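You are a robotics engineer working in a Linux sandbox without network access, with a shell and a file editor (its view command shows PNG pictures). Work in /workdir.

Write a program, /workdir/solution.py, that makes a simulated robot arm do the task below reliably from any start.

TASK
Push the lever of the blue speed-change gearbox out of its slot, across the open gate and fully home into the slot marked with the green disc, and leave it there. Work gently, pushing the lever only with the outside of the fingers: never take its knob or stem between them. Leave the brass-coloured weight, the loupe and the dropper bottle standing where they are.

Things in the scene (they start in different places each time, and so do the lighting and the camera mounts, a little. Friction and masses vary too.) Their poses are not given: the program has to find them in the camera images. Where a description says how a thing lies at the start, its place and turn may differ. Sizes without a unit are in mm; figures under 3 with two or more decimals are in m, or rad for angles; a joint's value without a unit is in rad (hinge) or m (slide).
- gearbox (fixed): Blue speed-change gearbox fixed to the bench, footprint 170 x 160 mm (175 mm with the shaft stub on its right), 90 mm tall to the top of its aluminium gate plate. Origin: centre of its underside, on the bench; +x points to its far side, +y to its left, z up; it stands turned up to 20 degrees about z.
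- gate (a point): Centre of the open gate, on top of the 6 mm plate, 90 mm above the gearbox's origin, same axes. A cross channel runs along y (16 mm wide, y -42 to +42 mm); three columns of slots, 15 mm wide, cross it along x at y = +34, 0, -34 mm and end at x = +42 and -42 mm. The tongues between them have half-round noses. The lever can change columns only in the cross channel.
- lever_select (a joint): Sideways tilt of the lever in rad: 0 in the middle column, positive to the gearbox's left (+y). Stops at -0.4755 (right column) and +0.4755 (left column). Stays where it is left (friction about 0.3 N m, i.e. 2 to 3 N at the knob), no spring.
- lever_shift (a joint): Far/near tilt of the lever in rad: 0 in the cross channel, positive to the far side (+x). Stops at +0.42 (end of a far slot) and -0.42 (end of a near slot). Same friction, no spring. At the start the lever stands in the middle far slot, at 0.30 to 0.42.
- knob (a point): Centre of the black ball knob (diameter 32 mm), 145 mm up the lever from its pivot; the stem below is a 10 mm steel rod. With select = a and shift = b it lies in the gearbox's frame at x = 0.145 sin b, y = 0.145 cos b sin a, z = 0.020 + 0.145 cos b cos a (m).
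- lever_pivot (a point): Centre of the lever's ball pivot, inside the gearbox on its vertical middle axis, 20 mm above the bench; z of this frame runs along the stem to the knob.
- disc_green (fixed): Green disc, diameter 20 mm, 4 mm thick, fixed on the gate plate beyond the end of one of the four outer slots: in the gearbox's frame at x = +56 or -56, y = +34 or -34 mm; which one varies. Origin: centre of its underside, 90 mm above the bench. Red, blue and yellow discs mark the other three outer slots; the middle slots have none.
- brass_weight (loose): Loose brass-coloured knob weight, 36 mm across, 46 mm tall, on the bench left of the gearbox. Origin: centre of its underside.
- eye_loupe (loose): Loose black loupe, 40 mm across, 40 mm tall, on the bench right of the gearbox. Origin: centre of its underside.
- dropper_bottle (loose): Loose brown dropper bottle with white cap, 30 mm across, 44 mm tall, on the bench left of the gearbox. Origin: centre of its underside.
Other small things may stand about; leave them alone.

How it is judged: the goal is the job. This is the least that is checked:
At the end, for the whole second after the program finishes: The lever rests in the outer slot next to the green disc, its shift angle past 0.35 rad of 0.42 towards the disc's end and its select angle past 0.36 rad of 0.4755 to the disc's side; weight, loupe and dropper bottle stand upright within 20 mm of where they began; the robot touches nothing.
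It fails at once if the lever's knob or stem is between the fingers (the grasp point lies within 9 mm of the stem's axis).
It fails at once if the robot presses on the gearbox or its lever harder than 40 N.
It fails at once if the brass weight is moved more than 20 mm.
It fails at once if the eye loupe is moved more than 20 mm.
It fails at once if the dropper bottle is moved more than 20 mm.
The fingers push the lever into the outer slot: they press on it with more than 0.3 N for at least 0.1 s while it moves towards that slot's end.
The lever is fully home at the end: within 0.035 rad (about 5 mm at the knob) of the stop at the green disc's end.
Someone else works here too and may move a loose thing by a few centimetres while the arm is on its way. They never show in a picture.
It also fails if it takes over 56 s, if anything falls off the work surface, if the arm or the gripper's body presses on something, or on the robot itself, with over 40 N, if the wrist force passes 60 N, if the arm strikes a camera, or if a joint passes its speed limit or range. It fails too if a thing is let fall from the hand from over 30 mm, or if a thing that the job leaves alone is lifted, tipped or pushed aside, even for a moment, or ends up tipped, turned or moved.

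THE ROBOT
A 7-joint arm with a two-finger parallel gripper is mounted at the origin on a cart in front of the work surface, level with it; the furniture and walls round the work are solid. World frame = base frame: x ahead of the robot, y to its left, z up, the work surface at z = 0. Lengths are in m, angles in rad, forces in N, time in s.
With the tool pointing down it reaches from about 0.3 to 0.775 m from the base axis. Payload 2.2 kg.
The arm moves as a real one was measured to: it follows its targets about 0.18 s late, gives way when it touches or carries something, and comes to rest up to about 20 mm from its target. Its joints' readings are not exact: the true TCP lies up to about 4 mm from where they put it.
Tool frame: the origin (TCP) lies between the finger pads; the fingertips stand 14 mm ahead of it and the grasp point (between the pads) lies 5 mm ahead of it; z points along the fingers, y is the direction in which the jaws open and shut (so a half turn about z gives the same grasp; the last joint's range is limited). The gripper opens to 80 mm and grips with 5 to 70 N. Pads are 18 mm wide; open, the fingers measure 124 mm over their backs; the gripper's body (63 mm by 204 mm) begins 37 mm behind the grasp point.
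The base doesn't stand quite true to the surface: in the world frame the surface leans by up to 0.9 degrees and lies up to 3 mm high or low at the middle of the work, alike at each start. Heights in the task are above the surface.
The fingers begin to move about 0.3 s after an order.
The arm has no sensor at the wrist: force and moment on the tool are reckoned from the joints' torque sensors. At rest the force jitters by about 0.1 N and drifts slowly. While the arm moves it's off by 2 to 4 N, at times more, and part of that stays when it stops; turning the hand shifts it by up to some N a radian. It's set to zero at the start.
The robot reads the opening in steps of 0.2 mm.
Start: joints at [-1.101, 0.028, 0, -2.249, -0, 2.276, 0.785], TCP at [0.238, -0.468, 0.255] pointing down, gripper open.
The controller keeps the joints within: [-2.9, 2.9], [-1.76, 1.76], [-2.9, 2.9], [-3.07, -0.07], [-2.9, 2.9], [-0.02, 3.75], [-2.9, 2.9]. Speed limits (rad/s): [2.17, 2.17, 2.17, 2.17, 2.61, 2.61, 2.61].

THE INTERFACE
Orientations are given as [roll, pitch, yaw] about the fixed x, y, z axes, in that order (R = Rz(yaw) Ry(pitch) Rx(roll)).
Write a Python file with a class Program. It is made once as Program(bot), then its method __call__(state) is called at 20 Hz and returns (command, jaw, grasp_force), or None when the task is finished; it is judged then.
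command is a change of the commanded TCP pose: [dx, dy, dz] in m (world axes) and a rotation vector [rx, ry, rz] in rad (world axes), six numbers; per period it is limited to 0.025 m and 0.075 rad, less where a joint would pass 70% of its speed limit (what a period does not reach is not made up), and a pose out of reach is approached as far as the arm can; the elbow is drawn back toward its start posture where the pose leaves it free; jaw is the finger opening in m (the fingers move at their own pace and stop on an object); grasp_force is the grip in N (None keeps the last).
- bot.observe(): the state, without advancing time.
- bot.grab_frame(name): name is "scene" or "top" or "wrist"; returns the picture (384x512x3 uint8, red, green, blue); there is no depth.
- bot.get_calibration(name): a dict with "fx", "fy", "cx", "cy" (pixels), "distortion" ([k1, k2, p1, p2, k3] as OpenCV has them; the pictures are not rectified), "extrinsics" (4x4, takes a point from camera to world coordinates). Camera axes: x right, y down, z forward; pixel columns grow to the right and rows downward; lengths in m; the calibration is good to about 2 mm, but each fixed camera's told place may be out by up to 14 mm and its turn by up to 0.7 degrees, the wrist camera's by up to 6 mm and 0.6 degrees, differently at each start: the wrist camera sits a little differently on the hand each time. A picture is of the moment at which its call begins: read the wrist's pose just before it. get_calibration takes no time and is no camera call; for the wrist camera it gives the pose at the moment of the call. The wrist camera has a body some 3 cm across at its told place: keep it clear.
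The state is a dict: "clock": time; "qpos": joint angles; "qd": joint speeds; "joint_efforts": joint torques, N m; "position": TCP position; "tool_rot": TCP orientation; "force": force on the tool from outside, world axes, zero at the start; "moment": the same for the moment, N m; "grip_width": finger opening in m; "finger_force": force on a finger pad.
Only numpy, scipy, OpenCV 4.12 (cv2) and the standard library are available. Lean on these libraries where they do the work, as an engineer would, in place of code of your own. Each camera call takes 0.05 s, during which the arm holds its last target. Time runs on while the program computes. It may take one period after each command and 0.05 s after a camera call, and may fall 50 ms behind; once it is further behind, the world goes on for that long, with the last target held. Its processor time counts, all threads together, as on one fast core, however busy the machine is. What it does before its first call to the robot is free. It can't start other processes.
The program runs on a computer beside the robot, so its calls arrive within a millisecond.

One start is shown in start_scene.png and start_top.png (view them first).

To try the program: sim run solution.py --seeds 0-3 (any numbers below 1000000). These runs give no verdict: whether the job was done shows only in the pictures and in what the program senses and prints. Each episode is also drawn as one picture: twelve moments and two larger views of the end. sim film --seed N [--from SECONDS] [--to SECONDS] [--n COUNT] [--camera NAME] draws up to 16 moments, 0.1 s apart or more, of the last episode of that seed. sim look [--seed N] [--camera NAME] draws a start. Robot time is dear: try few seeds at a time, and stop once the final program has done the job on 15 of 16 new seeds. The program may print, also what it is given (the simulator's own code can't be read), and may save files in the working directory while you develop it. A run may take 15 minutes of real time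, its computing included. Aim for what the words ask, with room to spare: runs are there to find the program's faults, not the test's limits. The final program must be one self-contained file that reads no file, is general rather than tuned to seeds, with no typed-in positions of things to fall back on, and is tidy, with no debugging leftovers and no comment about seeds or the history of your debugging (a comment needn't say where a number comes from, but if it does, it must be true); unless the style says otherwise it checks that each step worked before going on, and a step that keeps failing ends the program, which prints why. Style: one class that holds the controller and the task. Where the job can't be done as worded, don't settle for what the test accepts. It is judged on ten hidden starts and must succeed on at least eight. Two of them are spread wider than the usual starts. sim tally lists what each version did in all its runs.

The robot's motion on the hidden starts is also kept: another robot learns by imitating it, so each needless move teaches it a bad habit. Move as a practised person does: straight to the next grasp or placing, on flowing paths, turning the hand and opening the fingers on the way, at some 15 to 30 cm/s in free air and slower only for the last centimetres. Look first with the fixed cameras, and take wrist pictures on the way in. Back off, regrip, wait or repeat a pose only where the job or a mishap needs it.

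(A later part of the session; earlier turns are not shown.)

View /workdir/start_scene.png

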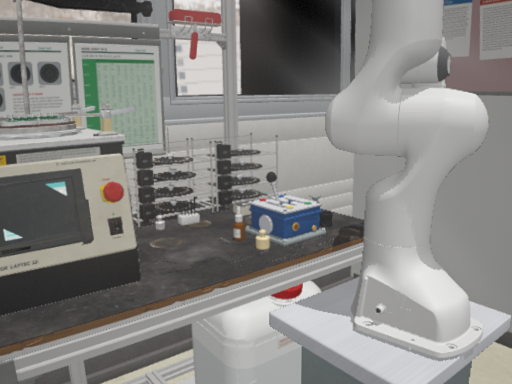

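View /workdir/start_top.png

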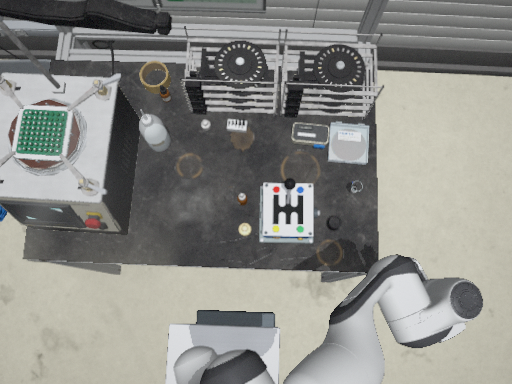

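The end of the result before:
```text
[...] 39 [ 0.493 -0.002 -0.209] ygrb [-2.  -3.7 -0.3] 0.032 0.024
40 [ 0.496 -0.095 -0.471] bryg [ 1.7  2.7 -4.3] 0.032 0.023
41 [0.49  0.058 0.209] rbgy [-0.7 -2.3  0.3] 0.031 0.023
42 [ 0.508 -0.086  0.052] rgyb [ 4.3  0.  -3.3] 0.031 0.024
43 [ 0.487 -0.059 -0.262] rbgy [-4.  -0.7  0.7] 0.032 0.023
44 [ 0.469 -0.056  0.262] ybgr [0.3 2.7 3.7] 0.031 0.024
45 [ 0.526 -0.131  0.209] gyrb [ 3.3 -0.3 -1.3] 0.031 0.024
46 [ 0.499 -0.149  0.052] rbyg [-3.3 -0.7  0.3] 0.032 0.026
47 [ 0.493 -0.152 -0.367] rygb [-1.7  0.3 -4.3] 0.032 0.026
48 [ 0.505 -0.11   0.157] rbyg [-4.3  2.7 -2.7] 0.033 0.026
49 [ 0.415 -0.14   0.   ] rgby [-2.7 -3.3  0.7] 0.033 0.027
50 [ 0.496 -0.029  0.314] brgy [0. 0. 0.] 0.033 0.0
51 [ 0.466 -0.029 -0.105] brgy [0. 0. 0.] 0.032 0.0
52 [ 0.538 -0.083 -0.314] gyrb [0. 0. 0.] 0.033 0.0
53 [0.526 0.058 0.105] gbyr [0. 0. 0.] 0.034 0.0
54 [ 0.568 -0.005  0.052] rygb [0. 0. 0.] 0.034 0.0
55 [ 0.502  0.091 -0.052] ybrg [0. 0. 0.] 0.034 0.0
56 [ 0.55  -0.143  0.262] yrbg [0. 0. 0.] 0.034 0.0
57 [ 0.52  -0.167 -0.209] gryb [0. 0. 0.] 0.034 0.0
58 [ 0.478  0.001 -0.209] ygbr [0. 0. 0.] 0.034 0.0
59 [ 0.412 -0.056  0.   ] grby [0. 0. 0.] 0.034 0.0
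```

```bash
cd /workdir; python3 - <<'E'
s=open('solution.py').read()
a=s.index('    def calibrate_wrist'); b=s.index('    def refine_gearbox')
s=s[:a]+'''    def calibrate_wrist(self, views):
        """Find how the wrist camera sits on the hand by fitting the fingers' edges in pictures."""
        share = np.linspace(0.1, 0.9, 6)
        length = PAD_ROOT + share * (PAD_TIP - PAD_ROOT)
        edges = []
        for view in views:
            grey = self.log_grey(view)
            across, down = cv2.Sobel(grey, -1, 1, 0) / 8, cv2.Sobel(grey, -1, 0, 1) / 8
            for sign in (-1, 1):
                # The pad is darker than its backing; other edges may have either sense.
                for slope, y, z in ((sign * across, PAD_BACK, length), (abs(across), FINGER_BACK, length),
                                    (abs(down), share * FINGER_BACK, PAD_TIP),
                                    (abs(down), share * PAD_BACK, PAD_ROOT)):
                    points = np.column_stack(np.broadcast_arrays(PAD_X, sign * (view["jaw"] / 2 + y), z))
                    edges.append((view, slope, points))
        error = np.zeros(3)
        for span, count in ((0.006, 13), (0.001, 7)):
            errors = error + self.grid(*[np.linspace(-span, span, count)] * 3).reshape(-1, 3)
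            scores = 0.0
            for view, slope, points in edges:
                pixels = self.project(view, self.from_tool(view, points - errors[:, None]))
                scores += np.tanh(self.sample(slope, pixels) / 0.1).mean(axis=1) / len(edges)
            error = errors[scores.argmax()]
        if scores.max() > 0.35:
            self.mount_error = error

'''+s[b:]
s=s.replace('''"pose": pose, "tool": tool}
''','''"pose": pose, "tool": tool,
                "jaw": state["grip_width"]}

    @staticmethod
    def from_tool(view, points):
        return points @ view["tool"][:3, :3].T + view["tool"][:3, 3]
''')
s=s.replace('''self.project(view, fingers @ view["tool"][:3, :3].T + view["tool"][:3, 3])''','self.project(view, self.from_tool(view, fingers))')
s=s.replace('''            self.calibrate_wrist()
''','')
s=s.replace('''        last_look, knob_seen, shift = -1.0, False, np.zeros(3)
''','''        finger_views = [self.picture("wrist")]
        last_look, knob_seen, shift = -1.0, False, np.zeros(3)
''')
s=s.replace('''            if 0.03 < left < 0.20 and self''','''            if left < 0.24 and len(finger_views) == 1:
                finger_views.append(self.picture("wrist"))
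                self.calibrate_wrist(finger_views)
            elif 0.03 < left < 0.18 and self''')
open('solution.py','w').write(s)
E
cat > off.py <<'E'
import pickle,cv2,numpy as np,time,solution
d=pickle.load(open('d/p0_37325.pkl','rb'))
class B:
    def observe(s): return d['st']
    def get_calibration(s,n): return d[n][0]
    def grab_frame(s,n): return cv2.imread('looks/%s_%d.png'%(n,s.k))[:,:,::-1].copy()
b=B();o=[]
for k in range(50):
    b.k=k;p=solution.Program(b);p.calibrate_wrist([p.picture('wrist')]);o.append(p.mount_error*1000)
o=np.array(o);print(o[:12].round(1),o.mean(0),o.min(0),o.max(0))
log,fr=pickle.load(open('d/e_603.pkl','rb')); W=[f for f in fr if f[0]=='wrist']
class B:
    def observe(s): return W[s.k][1]
    def get_calibration(s,n): return W[s.k][2]
    def grab_frame(s,n): return W[s.k][3]
b=B()
for k in range(1,8):
    p=solution.Program(b);b.k=0;v=p.picture('wrist');b.k=k;t=time.time();p.calibrate_wrist([v,p.picture('wrist')]);print(k,(p.mount_error*1000).round(1),time.time()-t)
p.box=np.array([.603,-.03,0,0,0,-.105]);p.rough_box=p.box.copy();p.colours=('blue','yellow','green','red')
for k in range(3,15):
    b.k=k;t=time.time();r=p.read_lever();print(k,r,p.lever.round(3),p.box.round(4),len(p.sightings),round(time.time()-t,3))
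E
python3 off.py
```

```text
[[ 3.  -3.3  2.7]
 [ 2.3  3.   1.3]
 [ 4.3 -1.7  0. ]
 [-0.7 -1.3  2.7]
 [-0.7 -1.3 -4.3]
 [-4.  -2.3 -2.7]
 [-0.3 -3.   4.7]
 [ 3.7 -1.  -3. ]
 [ 4.7  0.  -2.3]
 [ 0.3 -3.3  1.7]
 [ 4.   2.7 -2.3]
 [ 5.  -2.3 -1.7]] [ 0.72666667 -0.78        0.02666667] [-5.33333333 -4.66666667 -6.33333333] [5.         3.33333333 5.        ]
1 [2.7 0.3 3.7] 0.016398191452026367
2 [3.  0.3 3.3] 0.016155242919921875
3 [2.7 0.  3.7] 0.016013383865356445
4 [2.7 0.  3.7] 0.015859365463256836
5 [3.  0.  3.3] 0.015792131423950195
6 [2.7 0.  3.7] 0.015778541564941406
7 [2.7 0.  3.7] 0.01687455177307129
3 False [0.36 0.  ] [ 0.603 -0.03   0.     0.     0.    -0.105] 0 0.006
4 False [0.36 0.  ] [ 0.603 -0.03   0.     0.     0.    -0.105] 1 0.004
5 True [0.357 0.014] [ 6.17e-01 -2.66e-02 -7.00e-03  7.00e-04 -6.00e-04 -1.23e-01] 3 0.018
6 True [0.342 0.011] [ 0.6149 -0.0259 -0.004   0.0061  0.0025 -0.1275] 6 0.015
7 True [0.345 0.014] [ 0.6144 -0.0255 -0.0032  0.0066  0.0022 -0.1297] 9 0.014
8 True [0.346 0.011] [ 0.6142 -0.0256 -0.0028  0.0047  0.0017 -0.1313] 12 0.013
9 True [0.343 0.019] [ 0.6139 -0.0255 -0.0025  0.0038  0.0021 -0.1316] 15 0.014
10 True [0.345 0.017] [ 0.6138 -0.0254 -0.0023  0.0031  0.0019 -0.1321] 18 0.014
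11 True [0.345 0.014] [ 6.137e-01 -2.560e-02 -2.000e-03 -5.000e-04  1.400e-03 -1.345e-01] 20 0.015
12 True [0.348 0.006] [ 0.6138 -0.0254 -0.0021 -0.0055 -0.002  -0.1338] 20 0.015
13 True [0.349 0.005] [ 0.6138 -0.0255 -0.0019 -0.0087 -0.003  -0.1347] 20 0.015
14 True [0.35  0.002] [ 0.6137 -0.0256 -0.0019 -0.0107 -0.0034 -0.1349] 20 0.015
```

```bash
cd /workdir; cat > t5.py <<'E'
import cv2,pickle,numpy as np,glob
from explore import *
log,fr=pickle.load(open('d/e_603.pkl','rb'))
W=[f for f in fr if f[0]=='wrist']
out=[]
for n,st,c,im in (W[6],W[10],[f for f in fr if f[0]=='top'][0]):
    big=cv2.resize((255*(im[:,:,::-1]/255.)**.7).astype(np.uint8),None,fx=2,fy=2,interpolation=cv2.INTER_CUBIC)
    for x,col in((.78,(0,0,255)),(.8,(0,255,0))):
      for y in np.arange(-.2,.2,.02):
        p=proj(c,[x,y,0])*2; cv2.circle(big,tuple(int(v) for v in p),2,col,-1)
    out.append(big[:,:400] if n=='wrist' else big[:,300:900])
cv2.imwrite('v.png',np.hstack(out))
E
python3 t5.py
```

View /workdir/v.png

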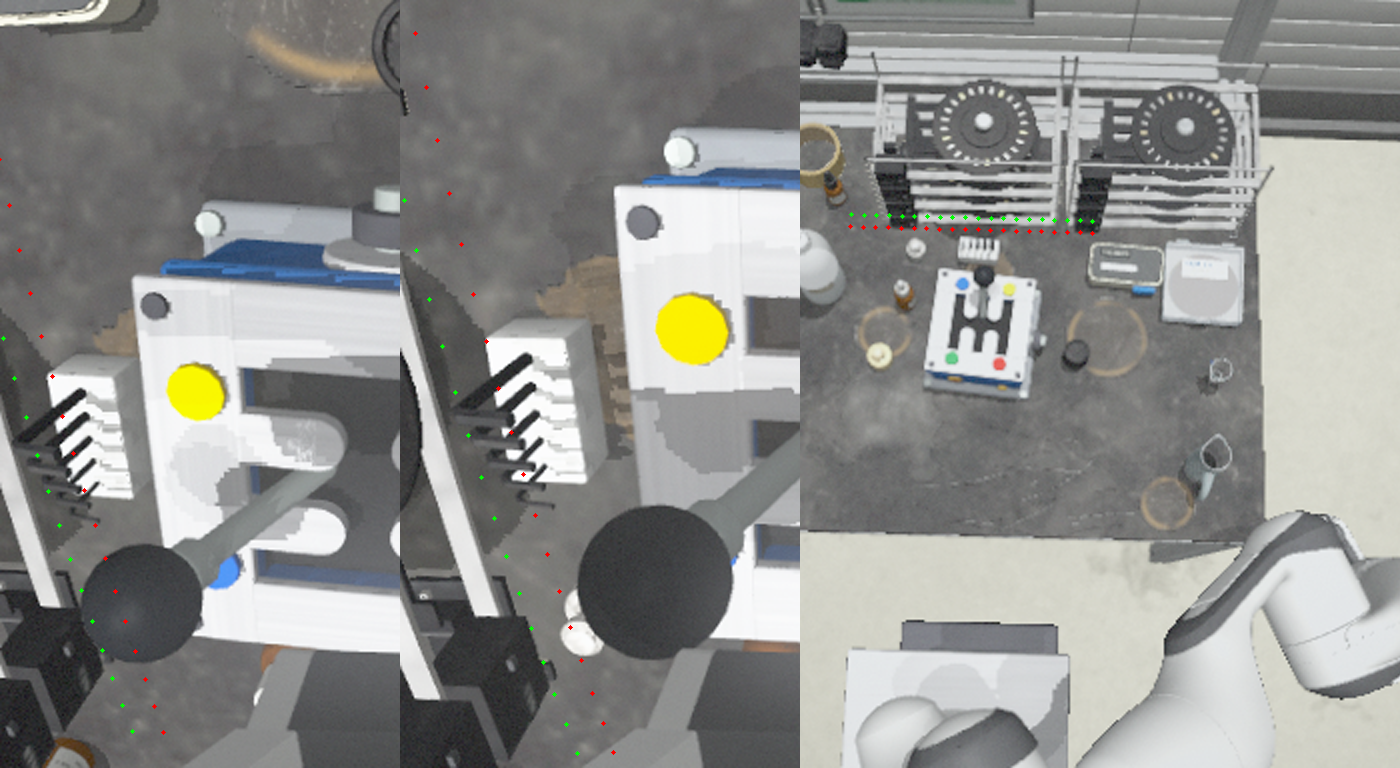

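```bash
cd /workdir; cat > go.sh <<'E'
cat solution.py devtail.py > dev.py; sim run dev.py --seeds $1
E
cat > show.py <<'E'
import sys,pickle,cv2,numpy as np,solution as S
np.set_printoptions(precision=1,suppress=True,linewidth=200)
tiles=[]
for f in sys.argv[2:]:
  d=pickle.load(open(f,'rb')); p=S.Program(None)
  if 'l' in sys.argv[1]:
    T=np.array([l['st']['clock'] for l in d['log']]);R=np.array([l['ref'] for l in d['log']])
    for l in d['log'][::2]:
        st=l['st'];p.box=l['box'];e=st['position']-[np.interp(st['clock']-.18,T,x) for x in R.T]
        print('%.2f'%st['clock'],l['ph'],'ref',l['point']*1e3,'pos',p.to_box(st['position'])*1e3,'err',e*1e3,'trim',l['trim']*1e3,'F',st['force'])
  for l in d['looks']:
    v=l['view'];im=np.ascontiguousarray((255*(v['image'][:,:,::-1]/255.)**.7).astype(np.uint8))
    c=p.to_world(p.knob_centre(l['lever']),l['box']);s=c-v['pose'][:3,3];D=np.linalg.norm(s);a=np.cross(s,[1,0,0]);a/=np.linalg.norm(a);b=np.cross(s/D,a)
    t=np.linspace(0,6.28,30)[:,None]
    for q in p.project(v,c+(np.cos(t)*a+np.sin(t)*b)*D*np.tan(np.arcsin(.016/D))): cv2.circle(im,tuple(int(round(x)) for x in q),2,(0,255,0) if l['ok'] else (0,0,255),-1)
    for q in p.project(v,p.to_world(np.c_[S.DISCS,[.092]*4],l['box'])): cv2.circle(im,tuple(int(round(x)) for x in q),2,(255,0,255),-1)
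    cv2.putText(im,'%.2f %s %.3f %.3f n%d'%(l['t'],l['ph'],*l['lever'],l['n']),(10,30),0,.9,(0,255,255),2)
    tiles.append(cv2.resize(im,None,fx=.6,fy=.6,interpolation=cv2.INTER_AREA))
while len(tiles)%5: tiles.append(tiles[0]*0)
cv2.imwrite('v.png',np.vstack([np.hstack(tiles[i:i+5]) for i in range(0,len(tiles),5)]))
E
sh go.sh 0; python3 show.py l $(ls -t d/r_* | head -1)
```

View /workdir/v.png

```text
seed 0: ran (13.4 s)
  peaks (forces smoothed over 0.04 s; joint_speed as a share of its limit): {'wrist_N': 3.1, 'joint_speed': 0.47}
  printed:
    push 0 1.0 t 4.45-6.45 [-0.293 -0.458] -> [ 0.142 -0.486] dF max 4.1
    push 0 1.0 t 7.35-8.75 [-0.023 -0.48 ] -> [ 0.143 -0.497] dF max 4.0
    push 0 1.0 t 9.65-11.05 [-0.02 -0.49] -> [-0.009 -0.497] dF max 3.6
    Giving up: the lever would not go into the slot (shift -0.01, select -0.50)
    d/r_490_-70.pkl
    rough [ 0.496 -0.068  0.     0.     0.    -0.314] box [ 4.903e-01 -7.100e-02 -1.400e-03  4.000e-04 -8.000e-04 -3.395e-01] mount [ 0.003  -0.0033  0.0027] ('red', 'green', 'yellow', 'blue') cpu [0.031, 0.039, 0.049]
seed 0 drawn, picture: /workdir/pics/film_4_0.png
1 run
0.10 approach ref [-122.6 -458.3  253.2] pos [-123.  -459.4  253.1] err [-0.7 -0.9 -0.1] trim [-0. -0. -0.] F [ 0.  -0.1  0. ]
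0.20 approach ref [-120.7 -453.   253.5] pos [-123.  -459.4  253.1] err [-0.7 -0.9 -0.1] trim [0. 0. 0.] F [-0.1 -0.1 -0.1]
0.30 approach ref [-117.2 -443.6  254. ] pos [-123.  -459.2  253. ] err [-1.2 -1.5 -0.2] trim [0.3 0.3 0. ] F [-0.4 -0.6  0.2]
0.40 approach ref [-112.1 -429.9  254.7] pos [-122.  -457.2  252.3] err [-3.6 -5.  -1.3] trim [1.2 1.6 0.3] F [-1.1 -1.6  0.8]
0.50 approach ref [-105.3 -412.   255.5] pos [-118.2 -451.1  250.7] err [-4.9 -9.  -3.5] trim [2.6 4.  1.2] F [-2.  -2.5 -0.7]
0.60 approach ref [ -96.7 -390.   256.2] pos [-111.1 -438.6  249.1] err [ -4.  -11.4  -5.7] trim [3.9 7.2 2.7] F [-1.8 -2.3 -1.9]
0.70 approach ref [ -86.9 -366.   256.8] pos [-101.4 -419.2  249.3] err [ -1.4 -11.5  -6.3] trim [ 4.5 10.7  4.6] F [-2.1 -1.6 -1.7]
0.80 approach ref [ -76.8 -342.   257. ] pos [ -90.5 -394.1  251.7] err [ 1.3 -9.8 -4.7] trim [ 4.3 13.8  6.2] F [-1.2  0.  -1.1]
0.90 approach ref [ -66.3 -318.2  256.9] pos [ -79.9 -365.9  255.2] err [ 3.3 -6.  -1.7] trim [ 3.5 16.   6.9] F [-0.  -0.5 -0.8]
1.00 approach ref [ -55.6 -294.5  256.4] pos [ -70.8 -337.2  258.3] err [ 3.7 -1.2  1.3] trim [ 2.3 16.7  6.8] F [ 0.9 -0.2 -1. ]
1.10 approach ref [ -44.5 -271.   255.5] pos [ -63.2 -310.4  260. ] err [1.9 2.6 3.1] trim [ 1.6 16.1  5.9] F [ 0.4 -1.  -0.7]
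1.20 approach ref [ -33.  -247.8  254. ] pos [ -55.9 -286.1  259.8] err [-1.2  4.3  3.6] trim [ 1.7 14.9  4.9] F [ 1.2 -0.  -0.8]
1.30 approach ref [ -21.1 -224.7  252. ] pos [ -47.7 -263.7  258.6] err [-4.4  4.3  3.4] trim [ 2.8 13.6  3.9] F [ 0.1 -1.9  0.8]
1.40 approach ref [  -8.9 -201.9  249.3] pos [ -39.  -241.5  258.1] err [-7.5  4.1  4.5] trim [ 4.8 12.4  2.6] F [ 1.  -0.1 -1.5]
1.55 approach ref [  10.  -168.3  243.8] pos [ -24.9 -206.5  254.5] err [-11.    6.    4.4] trim [9.5 9.9 0.5] F [ 1.8 -1.1 -0.6]
1.70 approach ref [  23.1 -146.3  238.9] pos [  -9.5 -177.6  249.5] err [-10.1   7.6   3.4] trim [14.1  6.5 -1.1] F [ 0.4 -2.  -1.1]
1.80 approach ref [  42.9 -114.1  229.5] pos [   4.8 -158.2  245.5] err [-13.3   1.1   4.6] trim [18.5  6.2 -2.5] F [ 3.5 -1.9 -1.4]
1.95 approach ref [  37.  -114.7  219. ] pos [  34.3 -120.7  239.7] err [-12.8  -5.3   5.9] trim [23.6  7.4 -4.7] F [ 3.5 -2.  -1.1]
2.05 approach ref [  30.9 -112.7  202.7] pos [ 50.2 -96.8 231.4] err [-1.5  0.6  5. ] trim [25.   8.  -6.4] F [ 6.5 -0.4 -1. ]
2.20 approach ref [  28.  -109.7  192.1] pos [ 55.  -86.1 210.7] err [25.4 14.6  2.9] trim [15.3  2.  -7.7] F [ 5.7  0.6 -0.7]
2.30 approach ref [ 30.5 -95.9 177.9] pos [ 50.  -94.3 195.2] err [24.1  8.4 -2.1] trim [ 7.6 -1.3 -7.4] F [ 3.7 -0.2 -0.9]
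2.40 approach ref [ 30.3 -88.2 169.7] pos [  42.2 -104.3  183.2] err [11.5 -3.7 -5.8] trim [ 3.1 -1.2 -5.7] F [ 3.9 -3.3 -2.1]
2.50 approach ref [ 29.7 -80.8 163. ] pos [  34.4 -106.1  173.3] err [ -0.9 -12.7  -3.4] trim [ 2.7  2.3 -4.7] F [ 4.3 -4.7 -2.2]
2.60 approach ref [ 28.9 -74.5 157.8] pos [ 29.2 -98.5 166.4] err [ -5.2 -11.   -2.1] trim [ 4.1  5.9 -4. ] F [ 4.4 -5.1 -1.4]
2.70 approach ref [ 27.9 -69.9 154.1] pos [ 27.2 -84.  161.6] err [-3.9 -3.6 -0.4] trim [ 5.4  7.6 -3.7] F [ 4.1 -4.6 -1.9]
2.80 round ref [ 28.8 -68.9 153.7] pos [ 26.7 -69.3 157.7] err [-0.6  4.6  0.7] trim [ 5.9  6.8 -3.9] F [ 4.4 -3.8 -1.3]
2.90 round ref [ 32.9 -65.2 153.7] pos [ 26.4 -60.6 154. ] err [1.6 9.1 0. ] trim [ 5.5  4.3 -4. ] F [ 4.8 -3.4 -0.8]
3.00 round ref [ 33.8 -55.5 153.7] pos [ 26.4 -59.9 151.4] err [-0.1  9.1 -2.4] trim [ 5.3  1.5 -3.4] F [ 5.2 -2.9 -0.6]
3.10 round ref [ 26.4 -44.  153.7] pos [ 26.9 -62.8 150.1] err [-6.   2.9 -3.6] trim [ 6.6  0.  -2.4] F [ 6.  -2.6 -1.2]
3.20 round ref [ 15.6 -35.9 153.7] pos [ 27.8 -61.7 150.2] err [-7.5 -6.5 -3.5] trim [ 9.   1.3 -1.3] F [ 5.5 -4.5 -1.5]
3.30 round ref [  4.8 -32.  153.7] pos [ 27.3 -52.8 150.3] err [ -0.8 -11.   -3.4] trim [ 9.8  4.4 -0.3] F [ 4.6 -5.  -1.1]
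3.40 round ref [ -4.1 -32.6 153.7] pos [ 25.1 -38.8 149.8] err [ 9.7 -7.6 -4. ] trim [7.7 7.1 0.8] F [ 4.4 -4.5 -0.3]
3.50 round ref [ -9.7 -36.1 153.7] pos [ 18.1 -26.5 148. ] err [16.1  0.  -5.8] trim [3.2 7.7 2.4] F [ 4.2 -2.1 -0.2]
3.60 round ref [-11.3 -36.2 153.7] pos [  7.  -21.9 146.8] err [15.5  6.5 -6.9] trim [-1.6  6.2  4.4] F [ 4.7 -1.6 -1.9]
3.70 round ref [-15.  -32.1 153.7] pos [ -4.3 -26.2 147.9] err [ 8.9  7.8 -5.8] trim [-4.9  3.8  6.3] F [ 4.6 -1.6 -2.5]
3.80 round ref [-24.6 -29.9 153.7] pos [-12.6 -33.5 151.1] err [-0.1  2.1 -2.6] trim [-5.5  2.6  7.3] F [ 4.5 -3.3 -2.2]
3.90 round ref [-37.3 -35.  153.7] pos [-18.4 -37.2 154.5] err [-3.6 -4.9  0.8] trim [-4.5  3.6  7.3] F [ 5.1 -4.3 -1.7]
4.00 round ref [-47.3 -44.1 153.7] pos [-25.  -36.1 155.9] err [ 0.2 -5.9  2.2] trim [-4.2  5.5  6.7] F [ 4.7 -3.4 -0.8]
4.10 round ref [-53.  -54.  153.7] pos [-34.5 -34.7 155.1] err [5.4 0.2 1.4] trim [-5.5  5.9  6.2] F [ 5.4 -2.1 -1. ]
4.20 round ref [-53.5 -63.  153.7] pos [-45.5 -38.1 153.3] err [ 5.7  6.4 -0.4] trim [-7.3  4.4  6.2] F [ 5.6 -0.5 -1. ]
4.30 round ref [-50.2 -68.7 153.7] pos [-55.  -48.1 152.4] err [ 1.1  7.9 -1.3] trim [-8.   2.1  6.5] F [ 6.4 -1.4 -2.7]
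4.45 push ref [-78.  -61.4 151.5] pos [-60.3 -66.4 154.3] err [-8.1  3.8  0.6] trim [-5.3 -0.1  6.5] F [ 4.  -2.4 -3.3]
4.55 push ref [-72.7 -61.4 151.5] pos [-59.4 -74.1 155.5] err [-6.3 -4.1  2.2] trim [-2.8  0.3  6. ] F [ 5.4 -3.9 -0.7]
4.65 push ref [-66.7 -62.1 152.9] pos [-64.4 -73.9 153.6] err [  7.7 -16.    2.1] trim [-4.6  4.6  5.2] F [ 4.4 -4.7 -1.1]
4.75 push ref [-59.9 -62.8 154.3] pos [-70.5 -69.5 151.3] err [-1.6 -7.9 -0.4] trim [-4.8  7.6  5.2] F [ 4.2 -4.6 -1.2]
4.85 push ref [-53.  -63.4 155.4] pos [-73.6 -64.4 151. ] err [-8.5  0.7 -2.2] trim [-2.7  8.   5.7] F [ 3.3 -4.1 -1.9]
4.95 push ref [-46.1 -63.8 156.3] pos [-72.2 -61.8 152.6] err [-12.5   5.7  -1.9] trim [0.8 6.6 6.3] F [ 2.8 -3.2 -3.1]
5.05 push ref [-39.1 -64.1 156.8] pos [-66.5 -61.4 156.5] err [-13.3   7.    1. ] trim [4.8 4.6 6.3] F [ 2.5 -2.7 -2.4]
5.15 push ref [-32.1 -64.2 157. ] pos [-57.  -61.6 162. ] err [-10.9   6.3   5.7] trim [8.3 2.6 5. ] F [ 1.7 -3.3 -1.3]
5.25 push ref [-25.1 -64.1 156.9] pos [-46.5 -62.3 165.4] err [-7.7  4.6  8.6] trim [10.8  1.1  2.6] F [ 1.9 -3.9 -0.2]
5.40 push ref [-14.6 -63.8 156.3] pos [-30.9 -64.7 164.6] err [-3.6  2.   7. ] trim [12.8 -0.1 -1. ] F [ 3.3 -2.7 -0.3]
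5.50 push ref [ -7.7 -63.4 155.4] pos [-23.  -65.  160.6] err [-2.9  1.   3.4] trim [13.7 -0.4 -2.2] F [ 3.  -3.4 -0.5]
5.65 push ref [  2.6 -62.5 153.6] pos [-10.5 -64.5 154.7] err [-1.2  0.4 -1.1] trim [14.4 -0.6 -2.1] F [ 2.7 -3.3 -0.8]
5.75 push ref [  9.4 -61.7 152.1] pos [ -3.3 -63.4 152.2] err [-0.6  0.5 -2.5] trim [14.6 -0.8 -1.4] F [ 3.6 -3.5 -0.6]
5.90 push ref [ 19.4 -60.3 149.2] pos [  8.3 -62.3 151. ] err [ 0.5  0.3 -1.3] trim [14.5 -0.9 -0.7] F [ 3.7 -3.2 -1. ]
6.00 push ref [ 25.9 -59.2 146.9] pos [ 14.6 -61.4 150.8] err [0.2 0.2 0.3] trim [14.4 -1.  -0.6] F [ 3.7 -2.6 -1.1]
6.15 push ref [ 33.3 -57.7 143.8] pos [ 24.7 -60.4 148.9] err [ 0.2 -0.3  1.8] trim [14.3 -0.9 -1.3] F [ 3.9 -1.9 -1.4]
6.25 push ref [ 35.7 -57.1 142.8] pos [ 30.3 -59.3 146.6] err [-0.1 -0.4  1.7] trim [14.3 -0.8 -1.9] F [ 3.9 -2.6 -1.5]
6.35 push ref [ 37.3 -56.8 142. ] pos [ 35.5 -58.1 143.5] err [ 1.2 -0.7  0.1] trim [14.1 -0.6 -2.1] F [ 4.5 -1.9 -1. ]
6.50 round ref [ 33.9 -56.8 142.1] pos [ 40.7 -56.3 138.7] err [ 3.4 -0.8 -2.8] trim [12.8 -0.2 -1.1] F [ 4.  -2.5 -0.1]
6.60 round ref [ 26.  -57.1 142.4] pos [ 41.8 -55.8 137.4] err [ 5.  -0.9 -4.1] trim [11.4  0.   0.1] F [ 4.4 -2.6 -0.2]
6.70 round ref [ 13.7 -57.9 143.3] pos [ 41.5 -55.7 137.2] err [ 8.5 -2.  -4.6] trim [9.2 0.5 1.4] F [ 4.1 -2.1 -0.1]
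6.80 round ref [ -0.1 -59.3 145. ] pos [ 39.4 -55.9 136.5] err [15.  -4.1 -5.8] trim [5.2 1.6 3. ] F [ 5.2 -2.4 -0.6]
6.90 round ref [-13.5 -61.3 147.2] pos [ 30.4 -56.8 135.7] err [18.7 -5.4 -7.8] trim [-0.2  3.1  5.2] F [ 6.4 -2.3 -0.1]
7.00 round ref [-24.7 -63.6 149.8] pos [ 14.9 -58.6 137. ] err [17.  -5.1 -8.3] trim [-5.5  4.7  7.7] F [ 5.1 -2.7 -2.5]
7.10 round ref [-26.9 -66.7 153.4] pos [ -3.7 -61.1 141.6] err [11.6 -3.6 -6.1] trim [-9.5  5.9  9.8] F [ 4.4 -2.1 -1.7]
7.20 round ref [-20.  -67.1 153.9] pos [-21.4 -63.9 148.5] err [ 4.9 -1.4 -2. ] trim [-11.4   6.5  10.7] F [ 5.1 -0.9 -1.8]
7.35 push ref [-39.4 -66.9 155.6] pos [-33.9 -67.8 159.3] err [-11.8   3.6   5.6] trim [-7.9  5.4  9. ] F [ 4.6 -3.2 -2.4]
7.45 push ref [-34.1 -66.9 155.6] pos [-33.6 -68.9 162.6] err [-11.5   2.4   8.4] trim [-4.   4.4  6.6] F [ 6.2 -4.  -2.4]
7.55 push ref [-27.9 -66.9 155.6] pos [-36.5 -69.1 160.7] err [ 0.9 -2.5  5.2] trim [-3.8  5.   4.8] F [ 6.3 -2.9 -1.8]
7.65 push ref [-20.9 -66.8 155.3] pos [-38.4 -68.5 159.3] err [-5.8  0.5  3.8] trim [-2.5  5.1  3.6] F [ 6.8 -3.  -1.7]
7.75 push ref [-13.9 -66.5 154.8] pos [-38.2 -67.8 159.4] err [-11.4   3.3   3.8] trim [0.5 4.3 2.4] F [ 6.6 -2.7 -1.9]
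7.85 push ref [ -7.  -66.1 153.9] pos [-35.6 -67.2 159.6] err [-15.4   5.1   4.3] trim [4.8 2.9 1.2] F [ 5.3 -2.2 -1.7]
7.95 push ref [ -0.1 -65.5 152.8] pos [-28.  -66.7 159.9] err [-14.7   5.    5.3] trim [ 9.4  1.3 -0.3] F [ 4.  -2.  -1.5]
8.05 push ref [  6.7 -64.7 151.4] pos [-16.6 -66.2 159.2] err [-10.5   3.6   5.4] trim [12.9  0.1 -1.9] F [ 4.7 -1.6 -0.5]
8.20 push ref [ 16.7 -63.3 148.7] pos [  1.2 -65.3 154.4] err [-3.5  1.   2.7] trim [15.1 -0.6 -3.6] F [ 4.5 -2.6  0.2]
8.30 push ref [ 23.3 -62.2 146.5] pos [ 10.2 -64.5 149.9] err [-1.4  0.1 -0.1] trim [15.6 -0.7 -3.7] F [ 2.9 -2.9  0.8]
8.45 push ref [ 31.8 -60.5 143.2] pos [ 22.4 -63.  144.2] err [ 0.6 -0.3 -2.6] trim [15.5 -0.5 -2.7] F [ 2.9 -3.   0.9]
8.55 push ref [ 34.8 -59.8 141.9] pos [ 28.8 -61.6 141.9] err [ 0.6 -0.3 -2.5] trim [15.3 -0.4 -1.9] F [ 3.  -2.4  0.2]
8.65 push ref [ 36.7 -59.4 141.1] pos [ 34.8 -60.2 140.7] err [ 2.1 -0.4 -2. ] trim [14.9 -0.3 -1.3] F [ 2.9 -3.2  0.1]
8.80 round ref [ 33.3 -59.4 141.1] pos [ 40.7 -58.7 139.2] err [ 4.4 -0.5 -1.8] trim [13.  -0.1 -0.5] F [ 3.4 -2.9 -0.4]
8.90 round ref [ 25.5 -59.6 141.4] pos [ 41.7 -58.4 138.5] err [ 5.7 -0.8 -2.3] trim [11.4  0.1  0.2] F [ 2.8 -2.7 -0.4]
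9.00 round ref [ 13.1 -60.4 142.4] pos [ 41.4 -58.5 138.3] err [ 9.1 -2.2 -2.6] trim [9.  0.7 0.9] F [ 3.3 -3.   0.4]
9.10 round ref [ -0.7 -61.7 144.1] pos [ 38.6 -58.7 136.7] err [14.8 -4.2 -4.7] trim [5.  1.8 2.1] F [ 5.1 -3.8 -0.3]
9.20 round ref [-14.1 -63.4 146.4] pos [ 28.8 -59.4 134.6] err [17.8 -5.2 -8. ] trim [-0.2  3.3  4.3] F [ 6.4 -4.1 -0.1]
9.30 round ref [-25.1 -65.4 149.1] pos [ 13.2 -60.7 135.2] err [16.  -4.6 -9.3] trim [-5.2  4.8  7. ] F [ 6.3 -3.6 -0.4]
9.40 round ref [-26.2 -68.1 152.8] pos [ -4.9 -62.7 139.6] err [11.2 -3.  -7.2] trim [-8.9  5.8  9.4] F [ 5.7 -3.1 -2.4]
9.50 round ref [-19.5 -68.4 153.1] pos [-21.8 -65.1 147. ] err [ 5.  -0.8 -2.9] trim [-10.9   6.2  10.6] F [ 5.6 -3.  -3.4]
9.65 push ref [-39.  -68.2 154.9] pos [-33.  -68.6 158.5] err [-11.2   4.3   5.6] trim [-7.6  4.8  9. ] F [ 3.3 -4.3 -1.6]
9.75 push ref [-33.8 -68.2 154.9] pos [-32.4 -69.5 162. ] err [-10.5   3.1   8.6] trim [-4.   3.6  6.6] F [ 4.9 -5.2 -1.4]
9.85 push ref [-27.5 -68.2 154.9] pos [-35.5 -69.9 160. ] err [ 1.6 -2.   5.3] trim [-4.   4.   4.7] F [ 5.5 -4.8 -0.5]
9.95 push ref [-20.5 -68.  154.7] pos [-37.7 -70.  158.4] err [-5.5  0.2  3.5] trim [-2.8  4.1  3.5] F [ 5.  -5.3  0.7]
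10.05 push ref [-13.6 -67.7 154.1] pos [-37.5 -70.  158.4] err [-11.3   2.3   3.5] trim [0.1 3.6 2.5] F [ 4.5 -5.1  0.8]
10.15 push ref [ -6.6 -67.3 153.3] pos [-35.  -69.6 158.7] err [-15.5   4.    4.1] trim [4.6 2.5 1.3] F [ 3.8 -4.   0.9]
10.25 push ref [  0.2 -66.6 152.1] pos [-27.6 -68.8 159.2] err [-14.9   4.3   5.2] trim [ 9.2  1.2 -0.1] F [ 3.  -4.2 -0.1]
10.35 push ref [  7.1 -65.9 150.7] pos [-16.4 -67.8 158.6] err [-10.7   3.4   5.5] trim [12.7  0.1 -1.8] F [ 2.9 -4.3  0.7]
10.50 push ref [ 17.1 -64.4 147.9] pos [  0.6 -64.3 154.7] err [-3.6  1.3  2.9] trim [15.  -0.7 -3.5] F [ 3.6 -2.1 -0.2]
10.65 push ref [ 26.9 -62.7 144.6] pos [ 13.9 -63.7 148.2] err [-0.7  0.4 -0.9] trim [15.5 -0.9 -3.4] F [ 3.8 -3.   0.4]
10.75 push ref [ 31.7 -61.6 142.7] pos [ 21.5 -63.1 144.5] err [ 0.1  0.  -2.3] trim [15.5 -1.  -2.8] F [ 3.1 -2.6  0.6]
10.85 push ref [ 34.7 -60.9 141.4] pos [ 28.6 -62.6 142.1] err [ 0.6 -0.7 -2.4] trim [15.4 -0.8 -2.1] F [ 3.  -2.1  1.2]
10.95 push ref [ 36.6 -60.5 140.5] pos [ 34.9 -62.2 140.4] err [ 2.3 -1.7 -2.1] trim [14.8 -0.4 -1.4] F [ 3.3 -2.  -0.3]
11.10 out ref [ 33.3 -60.5 140.8] pos [ 40.6 -61.9 138.7] err [ 3.8 -2.7 -2.1] trim [13.2  0.8 -0.5] F [ 3.1 -2.7 -0.9]
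11.20 out ref [ 26.3 -60.5 144.2] pos [ 41.6 -61.8 138.1] err [ 5.1 -3.2 -2.5] trim [11.8  1.7  0.2] F [ 2.6 -2.6 -1.3]
11.30 out ref [ 21.  -60.5 155.2] pos [ 41.2 -61.7 137.9] err [ 8.3 -4.2 -3.3] trim [9.6 2.9 1.1] F [ 2.5 -2.9 -1.1]
11.40 out ref [ 19.2 -60.5 168.8] pos [ 39.7 -61.2 138.1] err [13.6 -5.6 -7.9] trim [5.9 4.5 3. ] F [ 3.7 -3.3 -2. ]
11.50 out ref [ 18.7 -60.5 180.1] pos [ 35.5 -60.7 142.7] err [ 14.1  -5.2 -15.3] trim [1.6 6.1 7.1] F [ 4.4 -3.2 -4.2]
11.60 out ref [ 18.6 -60.5 189.1] pos [ 30.3 -60.4 155. ] err [ 10.6  -3.6 -16.1] trim [-1.9  7.3 12.1] F [ 4.3 -2.5 -3. ]
11.70 out ref [ 18.6 -60.5 195.7] pos [ 25.3 -60.3 173.6] err [ 6.3 -2.  -8.5] trim [-4.1  8.  15.3] F [ 5.1 -2.9 -2.5]
11.80 out ref [ 18.6 -60.5 199.7] pos [ 21.2 -60.4 193. ] err [ 2.4 -0.8  2.5] trim [-5.1  8.4 15.4] F [ 6.1 -2.7 -2.1]
11.90 out ref [ 18.6 -60.5 200.5] pos [ 17.9 -60.5 207.3] err [-0.7  0.2 10.8] trim [-5.1  8.4 12.7] F [ 6.6 -3.3 -1.8]
12.00 out ref [ 18.6 -60.5 200.5] pos [ 15.7 -60.6 213.3] err [-2.8  0.9 13.3] trim [-4.4  8.1  8.8] F [ 6.7 -3.3 -1.9]
```

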